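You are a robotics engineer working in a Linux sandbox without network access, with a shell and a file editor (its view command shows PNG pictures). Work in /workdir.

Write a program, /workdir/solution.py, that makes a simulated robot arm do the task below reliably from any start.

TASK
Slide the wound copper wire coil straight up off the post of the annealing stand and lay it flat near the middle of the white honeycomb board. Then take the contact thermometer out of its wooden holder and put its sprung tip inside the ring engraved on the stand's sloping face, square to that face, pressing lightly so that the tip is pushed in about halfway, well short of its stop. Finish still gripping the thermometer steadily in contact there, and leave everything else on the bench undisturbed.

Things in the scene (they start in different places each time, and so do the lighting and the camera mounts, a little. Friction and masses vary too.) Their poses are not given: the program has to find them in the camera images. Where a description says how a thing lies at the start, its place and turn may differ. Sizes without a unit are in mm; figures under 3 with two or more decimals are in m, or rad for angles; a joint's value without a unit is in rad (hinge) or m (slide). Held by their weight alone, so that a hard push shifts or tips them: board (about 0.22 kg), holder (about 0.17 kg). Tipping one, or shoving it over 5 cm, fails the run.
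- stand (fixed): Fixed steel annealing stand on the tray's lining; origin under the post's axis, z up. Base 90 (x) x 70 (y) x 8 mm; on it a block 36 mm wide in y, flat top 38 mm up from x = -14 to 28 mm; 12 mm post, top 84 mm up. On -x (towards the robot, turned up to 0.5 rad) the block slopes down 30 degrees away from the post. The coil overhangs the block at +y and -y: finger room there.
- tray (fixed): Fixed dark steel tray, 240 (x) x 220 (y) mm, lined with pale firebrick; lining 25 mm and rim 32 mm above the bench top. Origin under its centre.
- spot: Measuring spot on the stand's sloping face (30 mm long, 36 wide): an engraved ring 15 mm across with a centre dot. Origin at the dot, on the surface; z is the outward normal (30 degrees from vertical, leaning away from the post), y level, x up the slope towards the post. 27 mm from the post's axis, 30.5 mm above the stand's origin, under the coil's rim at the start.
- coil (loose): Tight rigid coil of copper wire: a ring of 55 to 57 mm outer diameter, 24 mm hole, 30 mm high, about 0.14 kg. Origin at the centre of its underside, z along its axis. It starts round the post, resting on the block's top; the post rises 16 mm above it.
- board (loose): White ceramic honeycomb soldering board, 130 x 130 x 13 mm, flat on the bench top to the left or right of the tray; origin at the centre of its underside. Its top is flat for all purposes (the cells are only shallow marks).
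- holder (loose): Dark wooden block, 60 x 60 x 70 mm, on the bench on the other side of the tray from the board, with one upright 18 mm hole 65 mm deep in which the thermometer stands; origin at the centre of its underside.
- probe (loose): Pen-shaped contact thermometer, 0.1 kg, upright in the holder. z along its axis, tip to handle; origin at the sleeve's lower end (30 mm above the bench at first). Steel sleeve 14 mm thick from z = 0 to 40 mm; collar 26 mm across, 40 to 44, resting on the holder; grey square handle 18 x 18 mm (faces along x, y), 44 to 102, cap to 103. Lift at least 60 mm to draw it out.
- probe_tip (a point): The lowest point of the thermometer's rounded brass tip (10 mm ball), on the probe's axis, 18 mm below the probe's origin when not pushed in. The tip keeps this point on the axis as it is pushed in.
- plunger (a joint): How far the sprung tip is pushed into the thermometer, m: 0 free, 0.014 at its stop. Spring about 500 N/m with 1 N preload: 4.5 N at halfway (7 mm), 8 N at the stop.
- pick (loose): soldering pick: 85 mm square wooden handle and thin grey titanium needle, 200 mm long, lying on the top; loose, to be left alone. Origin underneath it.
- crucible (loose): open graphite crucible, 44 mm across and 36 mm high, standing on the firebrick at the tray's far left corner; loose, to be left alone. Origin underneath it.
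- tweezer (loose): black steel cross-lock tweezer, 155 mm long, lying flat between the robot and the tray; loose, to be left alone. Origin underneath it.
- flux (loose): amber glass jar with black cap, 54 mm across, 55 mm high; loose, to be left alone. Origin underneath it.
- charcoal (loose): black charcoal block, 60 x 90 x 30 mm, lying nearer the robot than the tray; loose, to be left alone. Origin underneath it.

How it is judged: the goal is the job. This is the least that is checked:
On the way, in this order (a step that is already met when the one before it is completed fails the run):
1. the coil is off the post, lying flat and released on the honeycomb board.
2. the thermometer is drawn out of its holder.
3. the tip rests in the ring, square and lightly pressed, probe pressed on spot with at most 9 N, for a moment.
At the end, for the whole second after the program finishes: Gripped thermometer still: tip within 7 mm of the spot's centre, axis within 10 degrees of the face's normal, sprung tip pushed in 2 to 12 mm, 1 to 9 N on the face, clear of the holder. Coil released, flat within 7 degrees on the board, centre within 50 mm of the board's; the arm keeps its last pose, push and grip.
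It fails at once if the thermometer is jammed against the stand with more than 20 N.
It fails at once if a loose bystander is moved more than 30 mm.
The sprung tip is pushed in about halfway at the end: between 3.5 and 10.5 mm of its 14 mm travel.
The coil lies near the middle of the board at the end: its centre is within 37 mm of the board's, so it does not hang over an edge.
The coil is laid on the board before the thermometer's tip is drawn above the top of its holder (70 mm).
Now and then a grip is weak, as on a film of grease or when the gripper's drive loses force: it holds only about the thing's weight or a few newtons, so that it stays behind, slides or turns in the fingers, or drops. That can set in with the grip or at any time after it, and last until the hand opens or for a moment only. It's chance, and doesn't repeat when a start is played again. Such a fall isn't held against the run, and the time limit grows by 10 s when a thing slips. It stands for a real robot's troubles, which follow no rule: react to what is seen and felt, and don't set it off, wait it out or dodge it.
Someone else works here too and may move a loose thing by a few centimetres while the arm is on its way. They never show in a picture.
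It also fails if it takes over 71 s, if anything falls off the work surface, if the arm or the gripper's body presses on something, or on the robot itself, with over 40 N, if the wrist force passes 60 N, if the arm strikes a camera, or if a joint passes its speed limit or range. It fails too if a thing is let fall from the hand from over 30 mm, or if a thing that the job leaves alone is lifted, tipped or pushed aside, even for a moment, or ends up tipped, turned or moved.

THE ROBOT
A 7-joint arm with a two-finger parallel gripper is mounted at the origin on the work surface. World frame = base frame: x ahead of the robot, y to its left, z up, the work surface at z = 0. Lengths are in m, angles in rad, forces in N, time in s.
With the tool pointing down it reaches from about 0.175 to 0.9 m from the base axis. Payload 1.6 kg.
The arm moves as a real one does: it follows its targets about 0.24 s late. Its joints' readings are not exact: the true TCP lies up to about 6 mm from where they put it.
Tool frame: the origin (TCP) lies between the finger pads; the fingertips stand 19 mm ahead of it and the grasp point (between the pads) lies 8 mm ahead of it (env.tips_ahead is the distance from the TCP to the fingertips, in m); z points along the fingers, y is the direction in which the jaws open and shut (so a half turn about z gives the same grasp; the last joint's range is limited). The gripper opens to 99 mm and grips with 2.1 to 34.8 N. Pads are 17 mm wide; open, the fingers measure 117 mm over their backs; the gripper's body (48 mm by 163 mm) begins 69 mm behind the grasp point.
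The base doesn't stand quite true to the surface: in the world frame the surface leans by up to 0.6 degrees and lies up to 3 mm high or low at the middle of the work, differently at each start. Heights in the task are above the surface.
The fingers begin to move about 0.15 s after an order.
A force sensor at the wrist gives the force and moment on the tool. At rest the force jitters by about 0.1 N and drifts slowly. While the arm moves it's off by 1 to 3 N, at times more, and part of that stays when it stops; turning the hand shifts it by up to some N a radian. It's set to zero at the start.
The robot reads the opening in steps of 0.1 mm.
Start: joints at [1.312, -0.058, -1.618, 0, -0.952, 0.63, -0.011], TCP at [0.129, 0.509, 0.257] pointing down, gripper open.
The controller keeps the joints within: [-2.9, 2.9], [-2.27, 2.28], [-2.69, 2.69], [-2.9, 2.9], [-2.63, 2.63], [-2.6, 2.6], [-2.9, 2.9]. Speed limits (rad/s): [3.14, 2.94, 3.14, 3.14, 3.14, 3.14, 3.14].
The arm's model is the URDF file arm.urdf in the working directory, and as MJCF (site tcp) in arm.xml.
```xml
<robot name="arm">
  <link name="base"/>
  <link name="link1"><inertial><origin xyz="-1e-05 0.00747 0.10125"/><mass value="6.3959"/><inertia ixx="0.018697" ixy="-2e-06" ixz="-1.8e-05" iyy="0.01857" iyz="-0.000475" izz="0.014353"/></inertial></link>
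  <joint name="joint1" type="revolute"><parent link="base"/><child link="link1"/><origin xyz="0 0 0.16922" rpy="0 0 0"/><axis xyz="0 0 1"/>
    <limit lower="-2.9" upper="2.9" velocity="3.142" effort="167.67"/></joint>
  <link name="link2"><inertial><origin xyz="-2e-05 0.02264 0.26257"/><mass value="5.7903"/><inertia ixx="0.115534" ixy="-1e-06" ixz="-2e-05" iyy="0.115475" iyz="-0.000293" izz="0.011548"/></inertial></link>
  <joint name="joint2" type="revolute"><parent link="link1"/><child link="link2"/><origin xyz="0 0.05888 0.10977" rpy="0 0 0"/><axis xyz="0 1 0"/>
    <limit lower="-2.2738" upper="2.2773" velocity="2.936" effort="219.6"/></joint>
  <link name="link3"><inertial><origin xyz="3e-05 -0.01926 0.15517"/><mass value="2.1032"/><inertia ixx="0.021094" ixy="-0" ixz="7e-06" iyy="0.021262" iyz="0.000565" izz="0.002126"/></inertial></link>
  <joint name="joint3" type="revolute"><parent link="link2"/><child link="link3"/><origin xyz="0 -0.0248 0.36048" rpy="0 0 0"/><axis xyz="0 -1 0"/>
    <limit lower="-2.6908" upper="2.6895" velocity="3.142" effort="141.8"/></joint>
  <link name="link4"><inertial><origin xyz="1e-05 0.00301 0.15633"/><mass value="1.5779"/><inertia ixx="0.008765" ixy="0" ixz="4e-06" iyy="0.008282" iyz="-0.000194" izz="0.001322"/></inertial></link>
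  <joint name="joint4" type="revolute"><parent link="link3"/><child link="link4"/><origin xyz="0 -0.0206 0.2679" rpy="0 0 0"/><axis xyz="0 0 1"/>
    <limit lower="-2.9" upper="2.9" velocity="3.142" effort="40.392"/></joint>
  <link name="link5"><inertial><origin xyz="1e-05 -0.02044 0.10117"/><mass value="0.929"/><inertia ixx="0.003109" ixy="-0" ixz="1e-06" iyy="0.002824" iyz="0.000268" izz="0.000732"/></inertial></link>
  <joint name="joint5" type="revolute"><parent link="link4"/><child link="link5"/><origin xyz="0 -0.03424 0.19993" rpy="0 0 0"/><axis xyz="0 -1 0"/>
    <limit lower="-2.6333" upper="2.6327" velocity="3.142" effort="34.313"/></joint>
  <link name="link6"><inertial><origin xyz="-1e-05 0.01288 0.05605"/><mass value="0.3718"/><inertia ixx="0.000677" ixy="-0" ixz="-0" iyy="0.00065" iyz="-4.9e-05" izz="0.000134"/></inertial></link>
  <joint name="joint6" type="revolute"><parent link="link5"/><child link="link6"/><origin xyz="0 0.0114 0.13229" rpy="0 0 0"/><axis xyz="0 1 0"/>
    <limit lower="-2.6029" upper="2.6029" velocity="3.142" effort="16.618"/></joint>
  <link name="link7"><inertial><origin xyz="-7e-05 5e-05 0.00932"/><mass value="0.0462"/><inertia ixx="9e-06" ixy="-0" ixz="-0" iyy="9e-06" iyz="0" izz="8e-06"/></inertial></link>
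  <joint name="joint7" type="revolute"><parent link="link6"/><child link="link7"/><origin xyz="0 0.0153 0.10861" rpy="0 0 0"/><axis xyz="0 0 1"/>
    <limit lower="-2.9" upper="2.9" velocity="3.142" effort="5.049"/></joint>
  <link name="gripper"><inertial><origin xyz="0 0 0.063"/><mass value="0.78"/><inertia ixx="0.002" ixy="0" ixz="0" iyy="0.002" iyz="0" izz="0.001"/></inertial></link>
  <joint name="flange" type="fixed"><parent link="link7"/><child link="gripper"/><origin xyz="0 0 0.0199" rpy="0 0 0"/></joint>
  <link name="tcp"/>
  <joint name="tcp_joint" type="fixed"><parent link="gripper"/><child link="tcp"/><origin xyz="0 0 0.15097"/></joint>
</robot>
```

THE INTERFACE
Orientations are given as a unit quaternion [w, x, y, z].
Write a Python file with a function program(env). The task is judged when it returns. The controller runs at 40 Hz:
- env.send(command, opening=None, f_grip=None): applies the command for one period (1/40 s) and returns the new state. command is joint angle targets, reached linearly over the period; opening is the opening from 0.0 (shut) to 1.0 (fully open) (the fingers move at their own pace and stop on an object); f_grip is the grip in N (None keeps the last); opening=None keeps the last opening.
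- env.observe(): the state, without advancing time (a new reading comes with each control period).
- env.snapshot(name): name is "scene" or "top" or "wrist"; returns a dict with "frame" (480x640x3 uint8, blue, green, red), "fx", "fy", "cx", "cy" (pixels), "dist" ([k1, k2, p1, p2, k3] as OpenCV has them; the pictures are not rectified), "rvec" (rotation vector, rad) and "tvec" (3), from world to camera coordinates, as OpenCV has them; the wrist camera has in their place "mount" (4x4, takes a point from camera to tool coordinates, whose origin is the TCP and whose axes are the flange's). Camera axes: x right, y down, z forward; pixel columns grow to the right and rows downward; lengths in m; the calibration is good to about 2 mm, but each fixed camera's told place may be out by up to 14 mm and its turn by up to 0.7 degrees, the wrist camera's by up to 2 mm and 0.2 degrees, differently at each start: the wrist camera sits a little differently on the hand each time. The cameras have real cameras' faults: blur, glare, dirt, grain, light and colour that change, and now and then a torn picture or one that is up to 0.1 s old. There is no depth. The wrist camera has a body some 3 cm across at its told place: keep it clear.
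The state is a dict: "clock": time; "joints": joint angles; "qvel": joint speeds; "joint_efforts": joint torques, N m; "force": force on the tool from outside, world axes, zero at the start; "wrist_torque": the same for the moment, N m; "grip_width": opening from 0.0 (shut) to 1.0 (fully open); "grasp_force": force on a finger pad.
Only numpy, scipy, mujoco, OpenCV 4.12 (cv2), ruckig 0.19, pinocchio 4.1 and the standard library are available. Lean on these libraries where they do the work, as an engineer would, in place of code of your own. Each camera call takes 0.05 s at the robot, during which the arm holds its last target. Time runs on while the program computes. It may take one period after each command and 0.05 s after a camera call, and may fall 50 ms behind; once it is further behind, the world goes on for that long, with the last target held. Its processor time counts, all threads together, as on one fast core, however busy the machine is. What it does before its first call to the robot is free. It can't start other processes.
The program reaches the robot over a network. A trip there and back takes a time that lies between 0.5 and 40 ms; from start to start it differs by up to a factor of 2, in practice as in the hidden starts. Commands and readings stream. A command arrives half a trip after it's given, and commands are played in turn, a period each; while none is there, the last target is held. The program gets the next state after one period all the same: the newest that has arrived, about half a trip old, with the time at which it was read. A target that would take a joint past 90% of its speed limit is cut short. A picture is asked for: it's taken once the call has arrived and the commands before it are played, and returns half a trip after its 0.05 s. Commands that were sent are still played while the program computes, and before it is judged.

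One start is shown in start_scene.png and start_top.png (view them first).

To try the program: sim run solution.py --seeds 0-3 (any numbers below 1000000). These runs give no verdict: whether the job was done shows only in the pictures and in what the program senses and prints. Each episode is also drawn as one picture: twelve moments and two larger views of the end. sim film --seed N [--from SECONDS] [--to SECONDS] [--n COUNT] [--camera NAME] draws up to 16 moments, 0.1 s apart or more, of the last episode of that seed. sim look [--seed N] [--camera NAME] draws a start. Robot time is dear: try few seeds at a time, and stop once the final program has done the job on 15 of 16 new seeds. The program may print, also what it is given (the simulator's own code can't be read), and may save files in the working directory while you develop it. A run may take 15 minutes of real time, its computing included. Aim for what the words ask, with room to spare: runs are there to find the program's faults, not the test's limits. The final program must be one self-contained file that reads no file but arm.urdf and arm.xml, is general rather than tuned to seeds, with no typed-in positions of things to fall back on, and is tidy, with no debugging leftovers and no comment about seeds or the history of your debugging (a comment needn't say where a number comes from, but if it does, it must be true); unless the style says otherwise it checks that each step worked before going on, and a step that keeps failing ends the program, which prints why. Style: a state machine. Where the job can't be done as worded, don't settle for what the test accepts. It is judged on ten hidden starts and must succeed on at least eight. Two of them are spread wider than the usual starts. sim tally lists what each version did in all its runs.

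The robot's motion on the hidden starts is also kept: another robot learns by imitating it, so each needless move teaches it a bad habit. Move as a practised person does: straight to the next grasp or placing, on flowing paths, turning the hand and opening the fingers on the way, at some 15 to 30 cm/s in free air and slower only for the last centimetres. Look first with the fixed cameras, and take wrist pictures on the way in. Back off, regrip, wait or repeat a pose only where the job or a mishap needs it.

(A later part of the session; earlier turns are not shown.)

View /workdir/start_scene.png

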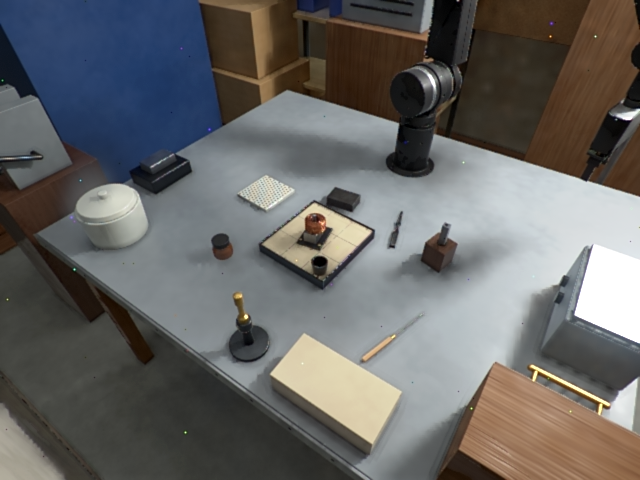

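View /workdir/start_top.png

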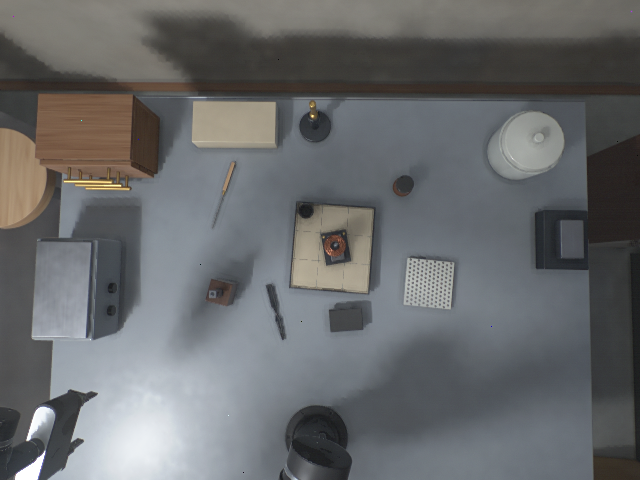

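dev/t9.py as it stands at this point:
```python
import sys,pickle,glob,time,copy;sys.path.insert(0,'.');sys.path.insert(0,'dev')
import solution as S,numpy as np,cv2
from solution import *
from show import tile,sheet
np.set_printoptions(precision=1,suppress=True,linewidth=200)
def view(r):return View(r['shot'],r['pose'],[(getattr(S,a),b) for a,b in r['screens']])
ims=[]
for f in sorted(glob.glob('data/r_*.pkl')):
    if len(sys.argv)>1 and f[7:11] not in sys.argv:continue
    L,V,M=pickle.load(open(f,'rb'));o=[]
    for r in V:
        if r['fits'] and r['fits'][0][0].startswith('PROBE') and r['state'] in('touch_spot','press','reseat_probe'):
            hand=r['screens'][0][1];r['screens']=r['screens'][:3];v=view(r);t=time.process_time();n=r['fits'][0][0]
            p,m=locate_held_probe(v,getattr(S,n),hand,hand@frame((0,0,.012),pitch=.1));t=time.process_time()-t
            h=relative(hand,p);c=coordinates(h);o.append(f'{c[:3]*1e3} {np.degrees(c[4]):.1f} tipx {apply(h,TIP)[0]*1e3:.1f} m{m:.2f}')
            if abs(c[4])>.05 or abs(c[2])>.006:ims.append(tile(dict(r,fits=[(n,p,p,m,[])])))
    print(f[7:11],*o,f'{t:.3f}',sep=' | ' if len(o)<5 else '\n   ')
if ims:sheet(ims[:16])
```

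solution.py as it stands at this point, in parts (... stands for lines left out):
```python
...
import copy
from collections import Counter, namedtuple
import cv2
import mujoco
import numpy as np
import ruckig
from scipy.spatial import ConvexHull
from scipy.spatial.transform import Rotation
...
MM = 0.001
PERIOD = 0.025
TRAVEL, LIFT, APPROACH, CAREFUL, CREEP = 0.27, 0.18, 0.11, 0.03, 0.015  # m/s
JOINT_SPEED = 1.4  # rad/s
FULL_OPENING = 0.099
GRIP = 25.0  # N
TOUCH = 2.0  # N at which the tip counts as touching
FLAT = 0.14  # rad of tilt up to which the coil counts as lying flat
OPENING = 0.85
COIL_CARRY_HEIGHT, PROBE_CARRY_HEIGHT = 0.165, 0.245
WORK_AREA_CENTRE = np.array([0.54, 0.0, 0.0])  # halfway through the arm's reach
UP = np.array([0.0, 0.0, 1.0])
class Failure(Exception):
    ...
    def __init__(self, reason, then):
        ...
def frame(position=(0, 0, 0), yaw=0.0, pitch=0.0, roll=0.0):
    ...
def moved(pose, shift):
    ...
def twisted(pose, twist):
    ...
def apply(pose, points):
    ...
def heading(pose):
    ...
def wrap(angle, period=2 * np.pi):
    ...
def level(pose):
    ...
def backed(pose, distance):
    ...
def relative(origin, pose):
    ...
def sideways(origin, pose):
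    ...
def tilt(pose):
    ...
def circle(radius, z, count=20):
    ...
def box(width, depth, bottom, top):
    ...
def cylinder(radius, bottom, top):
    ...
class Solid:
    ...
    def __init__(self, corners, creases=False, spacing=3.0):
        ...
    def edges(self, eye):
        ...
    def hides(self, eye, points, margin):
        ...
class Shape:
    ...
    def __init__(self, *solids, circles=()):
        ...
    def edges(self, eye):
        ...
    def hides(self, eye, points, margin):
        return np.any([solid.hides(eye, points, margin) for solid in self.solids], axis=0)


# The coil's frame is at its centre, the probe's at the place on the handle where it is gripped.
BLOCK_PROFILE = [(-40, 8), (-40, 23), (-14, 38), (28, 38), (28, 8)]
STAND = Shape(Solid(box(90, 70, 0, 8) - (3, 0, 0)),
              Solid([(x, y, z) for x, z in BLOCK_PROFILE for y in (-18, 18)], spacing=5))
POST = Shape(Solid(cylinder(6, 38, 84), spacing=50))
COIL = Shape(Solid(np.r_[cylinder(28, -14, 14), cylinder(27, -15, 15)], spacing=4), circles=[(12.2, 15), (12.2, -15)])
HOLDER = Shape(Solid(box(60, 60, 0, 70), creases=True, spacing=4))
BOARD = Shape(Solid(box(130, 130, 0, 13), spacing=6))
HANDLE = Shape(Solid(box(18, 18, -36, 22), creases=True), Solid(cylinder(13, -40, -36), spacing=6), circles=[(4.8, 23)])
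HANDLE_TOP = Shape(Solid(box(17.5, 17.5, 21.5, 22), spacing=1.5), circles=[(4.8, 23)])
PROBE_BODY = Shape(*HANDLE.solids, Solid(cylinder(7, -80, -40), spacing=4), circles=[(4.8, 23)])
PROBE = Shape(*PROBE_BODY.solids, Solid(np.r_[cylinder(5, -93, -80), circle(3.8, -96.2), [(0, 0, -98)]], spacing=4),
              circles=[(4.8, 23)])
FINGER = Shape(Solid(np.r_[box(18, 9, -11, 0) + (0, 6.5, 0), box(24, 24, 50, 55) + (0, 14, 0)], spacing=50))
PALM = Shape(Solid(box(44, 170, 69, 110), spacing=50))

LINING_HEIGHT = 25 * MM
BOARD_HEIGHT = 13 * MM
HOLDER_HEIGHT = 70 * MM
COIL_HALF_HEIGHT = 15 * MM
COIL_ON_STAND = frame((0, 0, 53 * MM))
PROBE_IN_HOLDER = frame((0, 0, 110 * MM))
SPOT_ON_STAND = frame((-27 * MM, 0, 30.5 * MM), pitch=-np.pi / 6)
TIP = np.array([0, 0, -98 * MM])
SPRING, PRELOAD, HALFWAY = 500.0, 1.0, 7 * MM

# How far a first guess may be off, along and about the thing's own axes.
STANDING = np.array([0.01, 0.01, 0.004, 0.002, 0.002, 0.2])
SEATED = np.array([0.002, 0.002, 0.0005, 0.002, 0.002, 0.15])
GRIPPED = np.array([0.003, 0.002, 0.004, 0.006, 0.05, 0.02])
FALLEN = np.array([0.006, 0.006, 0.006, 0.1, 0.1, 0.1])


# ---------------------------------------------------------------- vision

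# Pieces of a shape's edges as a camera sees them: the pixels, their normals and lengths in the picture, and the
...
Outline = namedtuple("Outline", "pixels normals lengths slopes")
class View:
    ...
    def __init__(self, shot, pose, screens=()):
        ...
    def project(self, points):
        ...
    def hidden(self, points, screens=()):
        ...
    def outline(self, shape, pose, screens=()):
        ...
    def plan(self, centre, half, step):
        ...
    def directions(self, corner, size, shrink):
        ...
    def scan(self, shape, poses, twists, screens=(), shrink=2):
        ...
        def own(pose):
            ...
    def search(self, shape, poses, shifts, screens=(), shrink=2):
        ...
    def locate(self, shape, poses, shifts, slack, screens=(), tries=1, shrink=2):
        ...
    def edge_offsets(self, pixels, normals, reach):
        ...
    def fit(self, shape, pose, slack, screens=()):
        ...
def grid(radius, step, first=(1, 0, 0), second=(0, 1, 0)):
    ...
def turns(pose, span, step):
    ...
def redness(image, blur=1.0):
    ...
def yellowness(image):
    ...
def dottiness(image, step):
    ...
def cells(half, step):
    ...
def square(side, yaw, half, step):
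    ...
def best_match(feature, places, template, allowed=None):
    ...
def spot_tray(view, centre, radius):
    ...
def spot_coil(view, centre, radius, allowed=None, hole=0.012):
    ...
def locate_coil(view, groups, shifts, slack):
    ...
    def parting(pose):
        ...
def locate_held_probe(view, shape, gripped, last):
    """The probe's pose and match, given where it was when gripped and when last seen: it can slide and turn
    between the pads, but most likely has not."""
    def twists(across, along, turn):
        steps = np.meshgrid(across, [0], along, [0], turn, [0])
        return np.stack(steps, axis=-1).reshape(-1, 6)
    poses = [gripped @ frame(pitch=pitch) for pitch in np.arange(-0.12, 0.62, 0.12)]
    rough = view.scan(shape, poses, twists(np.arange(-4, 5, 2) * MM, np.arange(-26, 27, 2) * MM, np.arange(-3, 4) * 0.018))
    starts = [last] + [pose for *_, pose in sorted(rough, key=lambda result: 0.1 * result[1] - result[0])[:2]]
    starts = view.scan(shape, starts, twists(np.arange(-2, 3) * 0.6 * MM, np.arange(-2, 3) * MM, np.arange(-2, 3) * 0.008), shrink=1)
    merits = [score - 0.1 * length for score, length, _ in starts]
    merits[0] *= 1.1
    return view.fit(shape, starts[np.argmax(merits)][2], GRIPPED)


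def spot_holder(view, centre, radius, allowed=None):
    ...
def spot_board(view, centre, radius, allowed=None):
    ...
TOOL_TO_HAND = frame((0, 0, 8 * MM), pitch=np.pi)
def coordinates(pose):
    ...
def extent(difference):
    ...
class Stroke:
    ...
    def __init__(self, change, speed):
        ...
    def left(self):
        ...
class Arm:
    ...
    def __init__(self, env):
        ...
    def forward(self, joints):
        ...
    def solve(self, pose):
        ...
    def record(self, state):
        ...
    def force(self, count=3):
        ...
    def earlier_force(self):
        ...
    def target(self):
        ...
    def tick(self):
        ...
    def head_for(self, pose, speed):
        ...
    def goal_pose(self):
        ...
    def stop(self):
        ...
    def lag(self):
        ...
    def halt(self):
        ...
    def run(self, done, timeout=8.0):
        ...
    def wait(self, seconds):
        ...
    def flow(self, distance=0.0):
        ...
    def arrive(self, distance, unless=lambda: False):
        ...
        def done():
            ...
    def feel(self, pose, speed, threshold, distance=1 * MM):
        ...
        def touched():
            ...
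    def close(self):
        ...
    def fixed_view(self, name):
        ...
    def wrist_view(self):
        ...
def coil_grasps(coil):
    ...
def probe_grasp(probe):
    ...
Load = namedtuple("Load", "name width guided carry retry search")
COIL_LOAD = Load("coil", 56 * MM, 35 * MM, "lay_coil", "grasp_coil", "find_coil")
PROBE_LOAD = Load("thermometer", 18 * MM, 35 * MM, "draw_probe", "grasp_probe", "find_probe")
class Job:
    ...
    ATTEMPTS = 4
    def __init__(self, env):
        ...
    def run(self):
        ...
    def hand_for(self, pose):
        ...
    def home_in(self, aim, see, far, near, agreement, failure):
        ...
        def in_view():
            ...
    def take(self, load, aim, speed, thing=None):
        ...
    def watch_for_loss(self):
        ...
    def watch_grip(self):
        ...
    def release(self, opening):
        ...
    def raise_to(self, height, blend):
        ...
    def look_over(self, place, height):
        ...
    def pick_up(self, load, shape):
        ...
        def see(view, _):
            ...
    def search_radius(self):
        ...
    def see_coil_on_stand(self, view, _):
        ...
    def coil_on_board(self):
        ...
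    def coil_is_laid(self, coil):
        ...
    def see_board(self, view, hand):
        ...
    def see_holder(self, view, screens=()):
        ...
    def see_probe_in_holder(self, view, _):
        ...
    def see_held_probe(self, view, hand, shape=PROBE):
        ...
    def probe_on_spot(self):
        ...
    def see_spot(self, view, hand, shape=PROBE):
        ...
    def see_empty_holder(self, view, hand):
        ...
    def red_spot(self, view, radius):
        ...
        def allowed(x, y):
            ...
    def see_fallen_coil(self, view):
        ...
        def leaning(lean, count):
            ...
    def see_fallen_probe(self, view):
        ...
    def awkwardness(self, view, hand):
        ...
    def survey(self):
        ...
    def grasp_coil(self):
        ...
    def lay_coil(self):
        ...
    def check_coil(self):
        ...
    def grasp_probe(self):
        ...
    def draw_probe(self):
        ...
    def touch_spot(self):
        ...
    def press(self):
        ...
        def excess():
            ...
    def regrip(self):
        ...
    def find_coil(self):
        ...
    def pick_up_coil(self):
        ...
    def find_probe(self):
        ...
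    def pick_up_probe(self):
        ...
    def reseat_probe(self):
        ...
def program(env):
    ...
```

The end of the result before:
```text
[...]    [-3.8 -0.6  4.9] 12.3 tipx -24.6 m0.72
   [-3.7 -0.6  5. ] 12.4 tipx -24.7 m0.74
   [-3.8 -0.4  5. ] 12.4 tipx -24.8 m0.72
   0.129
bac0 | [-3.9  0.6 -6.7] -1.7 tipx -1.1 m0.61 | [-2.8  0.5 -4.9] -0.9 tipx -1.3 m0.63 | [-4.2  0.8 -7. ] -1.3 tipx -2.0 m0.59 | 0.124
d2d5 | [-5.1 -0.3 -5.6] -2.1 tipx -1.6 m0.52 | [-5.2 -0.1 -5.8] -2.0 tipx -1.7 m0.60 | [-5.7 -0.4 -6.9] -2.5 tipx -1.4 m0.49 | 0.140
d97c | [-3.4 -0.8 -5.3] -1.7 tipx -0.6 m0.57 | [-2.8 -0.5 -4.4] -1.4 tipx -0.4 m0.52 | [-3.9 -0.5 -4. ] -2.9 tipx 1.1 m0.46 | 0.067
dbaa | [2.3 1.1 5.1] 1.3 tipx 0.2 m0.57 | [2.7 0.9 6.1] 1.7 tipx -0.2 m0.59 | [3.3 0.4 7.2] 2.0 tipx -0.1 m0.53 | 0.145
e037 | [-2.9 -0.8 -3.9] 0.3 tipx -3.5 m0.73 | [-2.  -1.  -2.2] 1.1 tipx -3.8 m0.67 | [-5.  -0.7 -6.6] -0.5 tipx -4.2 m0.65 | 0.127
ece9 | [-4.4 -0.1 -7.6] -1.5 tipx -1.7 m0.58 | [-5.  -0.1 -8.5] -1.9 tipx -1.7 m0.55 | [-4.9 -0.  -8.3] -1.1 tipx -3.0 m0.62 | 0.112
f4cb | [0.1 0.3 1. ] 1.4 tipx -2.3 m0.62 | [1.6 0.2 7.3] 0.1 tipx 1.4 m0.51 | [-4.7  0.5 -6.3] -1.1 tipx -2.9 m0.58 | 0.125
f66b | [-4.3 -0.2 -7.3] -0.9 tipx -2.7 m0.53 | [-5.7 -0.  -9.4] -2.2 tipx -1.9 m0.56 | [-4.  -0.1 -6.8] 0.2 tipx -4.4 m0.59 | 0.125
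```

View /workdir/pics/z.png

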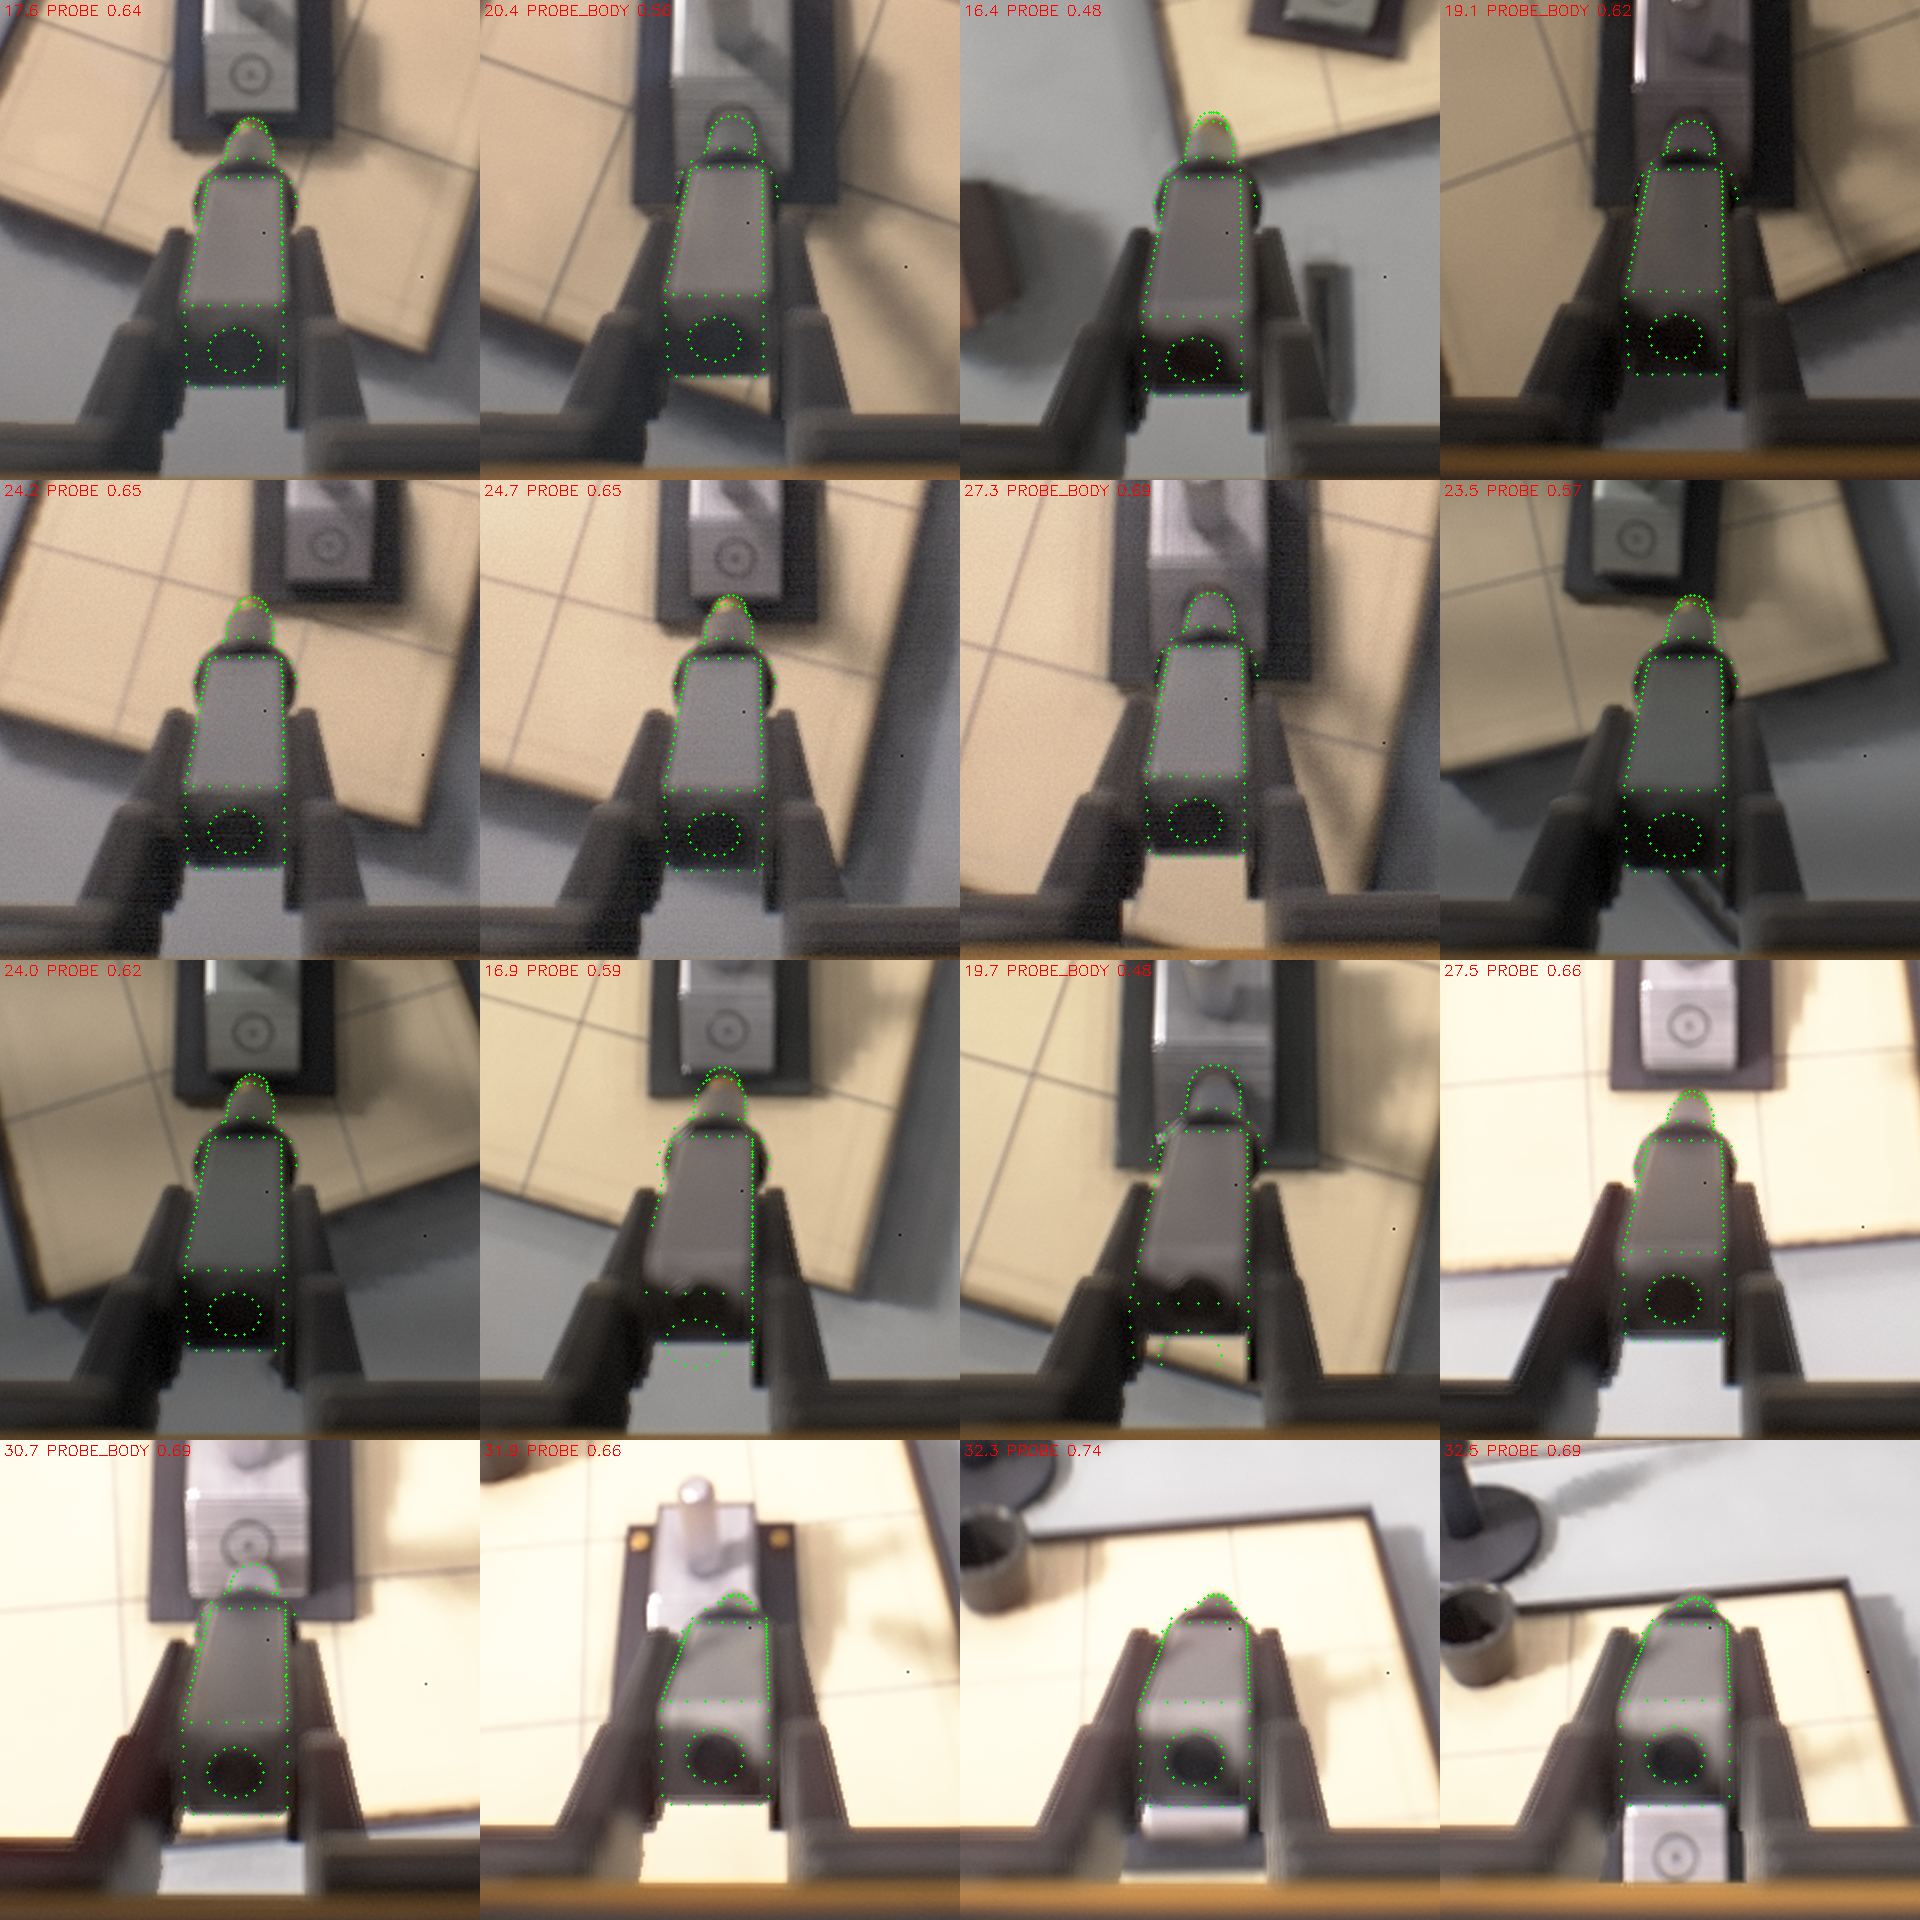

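```bash
cd /workdir; python - <<'E'
s=open('solution.py').read()
def rep(a,b):
    global s
    assert s.count(a)==1,(s.count(a),a)
    s=s.replace(a,b)
rep("Solid(box(18, 18, -36, 22), creases=True)","Solid(box(17.4, 17.4, -36, 21.8), creases=True, spacing=3.5)")
rep("np.arange(-4, 5, 2) * MM, np.arange(-26","np.arange(-2, 3, 2) * MM, np.arange(-26")
rep("GRIPPED = np.array([0.003,","GRIPPED = np.array([0.001,")
rep("PALM = Shape(Solid(box(44, 170, 69, 110), spacing=50))","PALM = Shape(Solid(box(34, 170, 69, 110), spacing=50))")
rep("(0, 14, 0)], spacing=50))","(0, 14, 0)], spacing=50),\n               Solid(box(36, 50, 58, 69) + (0, 30, 0), spacing=50))")
open('solution.py','w').write(s)
E
python dev/t9.py | grep -v '^   '; python -m cProfile -s tottime dev/t9.py | grep -A18 tottime; env | grep -i thread
```

```text
0afa | [-2.8  0.2 -4.5] -0.6 tipx -1.9 m0.51 | [-3.1  0.  -4.8] -0.4 tipx -2.4 m0.52 | [-3.   0.3 -5.1] -0.5 tipx -2.2 m0.56 | 0.047
0de8 | [-3.  -0.  -2.9] -1.8 tipx 0.1 m0.43 | [-2.5 -0.3 -2.5] -2.2 tipx 1.2 m0.41 | [-3.   0.  -2.9] -1.1 tipx -1.0 m0.40 | 0.055
13f9 | [-2.6 -0.5 -1. ] -0.8 tipx -1.2 m0.53 | [-1.2 -0.2  2.1] 0.0 tipx -1.3 m0.54 | [-2.6 -0.1 -1.8] 0.5 tipx -3.4 m0.55 | 0.051
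185b | [-1.2 -0.4 -4. ] -0.1 tipx -1.0 m0.58 | [-2.8 -0.2 -6.3] -2.0 tipx 0.6 m0.60 | [-2.7 -0.5 -6. ] -0.2 tipx -2.3 m0.66 | 0.059
1c4d | [-3.1 -0.4 -0.5] -3.2 tipx 2.5 m0.45 | [-3.  -0.4 -0.2] -2.8 tipx 1.8 m0.50 | [-3.1 -0.3 -0. ] -2.7 tipx 1.5 m0.44 | 0.061
2753 | [-1.2 -0.6  0.5] -0.1 tipx -1.1 m0.61 | [-3.2 -0.4 -0.5] -2.5 tipx 1.1 m0.58 | [-3.3 -0.7 -4.3] -1.0 tipx -1.7 m0.60 | 0.050
2daa | [ 0.8 -0.3  3.8] 0.5 tipx -0.1 m0.57 | [-2.8 -0.1 -3.6] -1.1 tipx -1.0 m0.66 | [ 0.7 -0.2  4.8] 1.1 tipx -1.2 m0.67 | 0.081
2e74 | 0.081
4453 | [2.9 0.9 6.9] 0.8 tipx 1.5 m0.63 | [2.1 0.9 2.7] 2.7 tipx -2.5 m0.65 | [1.6 1.  1.7] 2.8 tipx -3.2 m0.65 | 0.072
9b35 | [-2.9  0.4 -3.4] -1.9 tipx 0.4 m0.64 | [1.  0.3 4.9] -1.1 tipx 2.9 m0.58 | [-3.2  0.7 -3. ] -1.4 tipx -0.8 m0.51 | 0.098
b8da
bac0 | [0.8 0.3 4. ] -0.3 tipx 1.4 m0.55 | [-2.2  0.3  0. ] -2.9 tipx 2.9 m0.49 | [-2.3  0.6 -3.5] -0.2 tipx -1.9 m0.62 | 0.057
d2d5 | [-3.3 -0.2 -2.3] -1.2 tipx -1.2 m0.56 | [-3.3 -0.2 -2.6] -1.4 tipx -1.0 m0.56 | [-3.6 -0.1 -0.2] -3.8 tipx 2.9 m0.41 | 0.050
d97c | [-1.8 -0.9 -2.4] -1.1 tipx 0.0 m0.58 | [-0.7 -0.8  1.9] -1.4 tipx 1.8 m0.57 | [-3.1 -0.5 -0.4] -5.5 tipx 6.3 m0.38 | 0.041
dbaa | [2.6 0.8 5.5] 1.3 tipx 0.5 m0.59 | [2.4 0.9 5.1] 1.4 tipx -0.0 m0.55 | [3.  0.8 6. ] 1.1 tipx 1.0 m0.63 | 0.043
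e037 | [-3.1 -0.3 -3.3] -0.3 tipx -2.6 m0.64 | [-1.3 -0.8 -0.8] 1.0 tipx -2.9 m0.70 | [-3.1 -0.7 -3.1] 0.4 tipx -3.8 m0.63 | 0.035
ece9 | [ 0.6 -0.4  3.5] -0.1 tipx 0.7 m0.58 | [-2.5 -0.3 -0.7] -2.2 tipx 1.2 m0.50 | [-3.2 -0.2 -5.3] -0.6 tipx -2.1 m0.58 | 0.039
f4cb | [0.1 0.  3.8] -0.4 tipx 0.7 m0.56 | [0.7 0.1 5.6] -0.1 tipx 0.9 m0.55 | [-0.7  0.2  0.2] 1.1 tipx -2.6 m0.62 | 0.055
f66b | [-1.3 -0.2 -0.4] -0.1 tipx -1.1 m0.58 | [ 0.4 -0.4  3. ] 1.1 tipx -1.4 m0.63 | [-1.8 -0.3  9.2] -6.4 tipx 9.1 m0.50 | 0.057
   ncalls  tottime  percall  cumtime  percall filename:lineno(function)
     8729    0.382    0.000    0.557    0.000 solution.py:135(hides)
       19    0.286    0.015    0.286    0.015 {built-in method _pickle.load}
    27832    0.206    0.000    0.206    0.000 {method 'reduce' of 'numpy.ufunc' objects}
     1406    0.201    0.000    0.201    0.000 {remap}
      548    0.180    0.000    0.180    0.000 {GaussianBlur}
        1    0.165    0.165    0.165    0.165 {imwrite}
      178    0.129    0.001    0.129    0.001 {resize}
      148    0.111    0.001    1.494    0.010 solution.py:262(scan)
     3769    0.092    0.000    0.128    0.000 solution.py:128(edges)
    74/38    0.077    0.001    0.507    0.013 {built-in method _imp.exec_dynamic}
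     2904    0.071    0.000    0.098    0.000 _index_tricks_impl.py:344(__getitem__)
      992    0.068    0.000    0.068    0.000 {projectPoints}
        1    0.066    0.066    4.001    4.001 t9.py:1(<module>)
    74/71    0.066    0.001    0.070    0.001 {built-in method _imp.create_dynamic}
      369    0.065    0.000    0.065    0.000 {built-in method marshal.loads}
    12023    0.061    0.000    0.061    0.000 {method 'astype' of 'numpy.ndarray' objects}
     4368    0.059    0.000    0.117    0.000 _linalg.py:557(inv)
      992    0.057    0.000    1.250    0.001 solution.py:228(outline)
```

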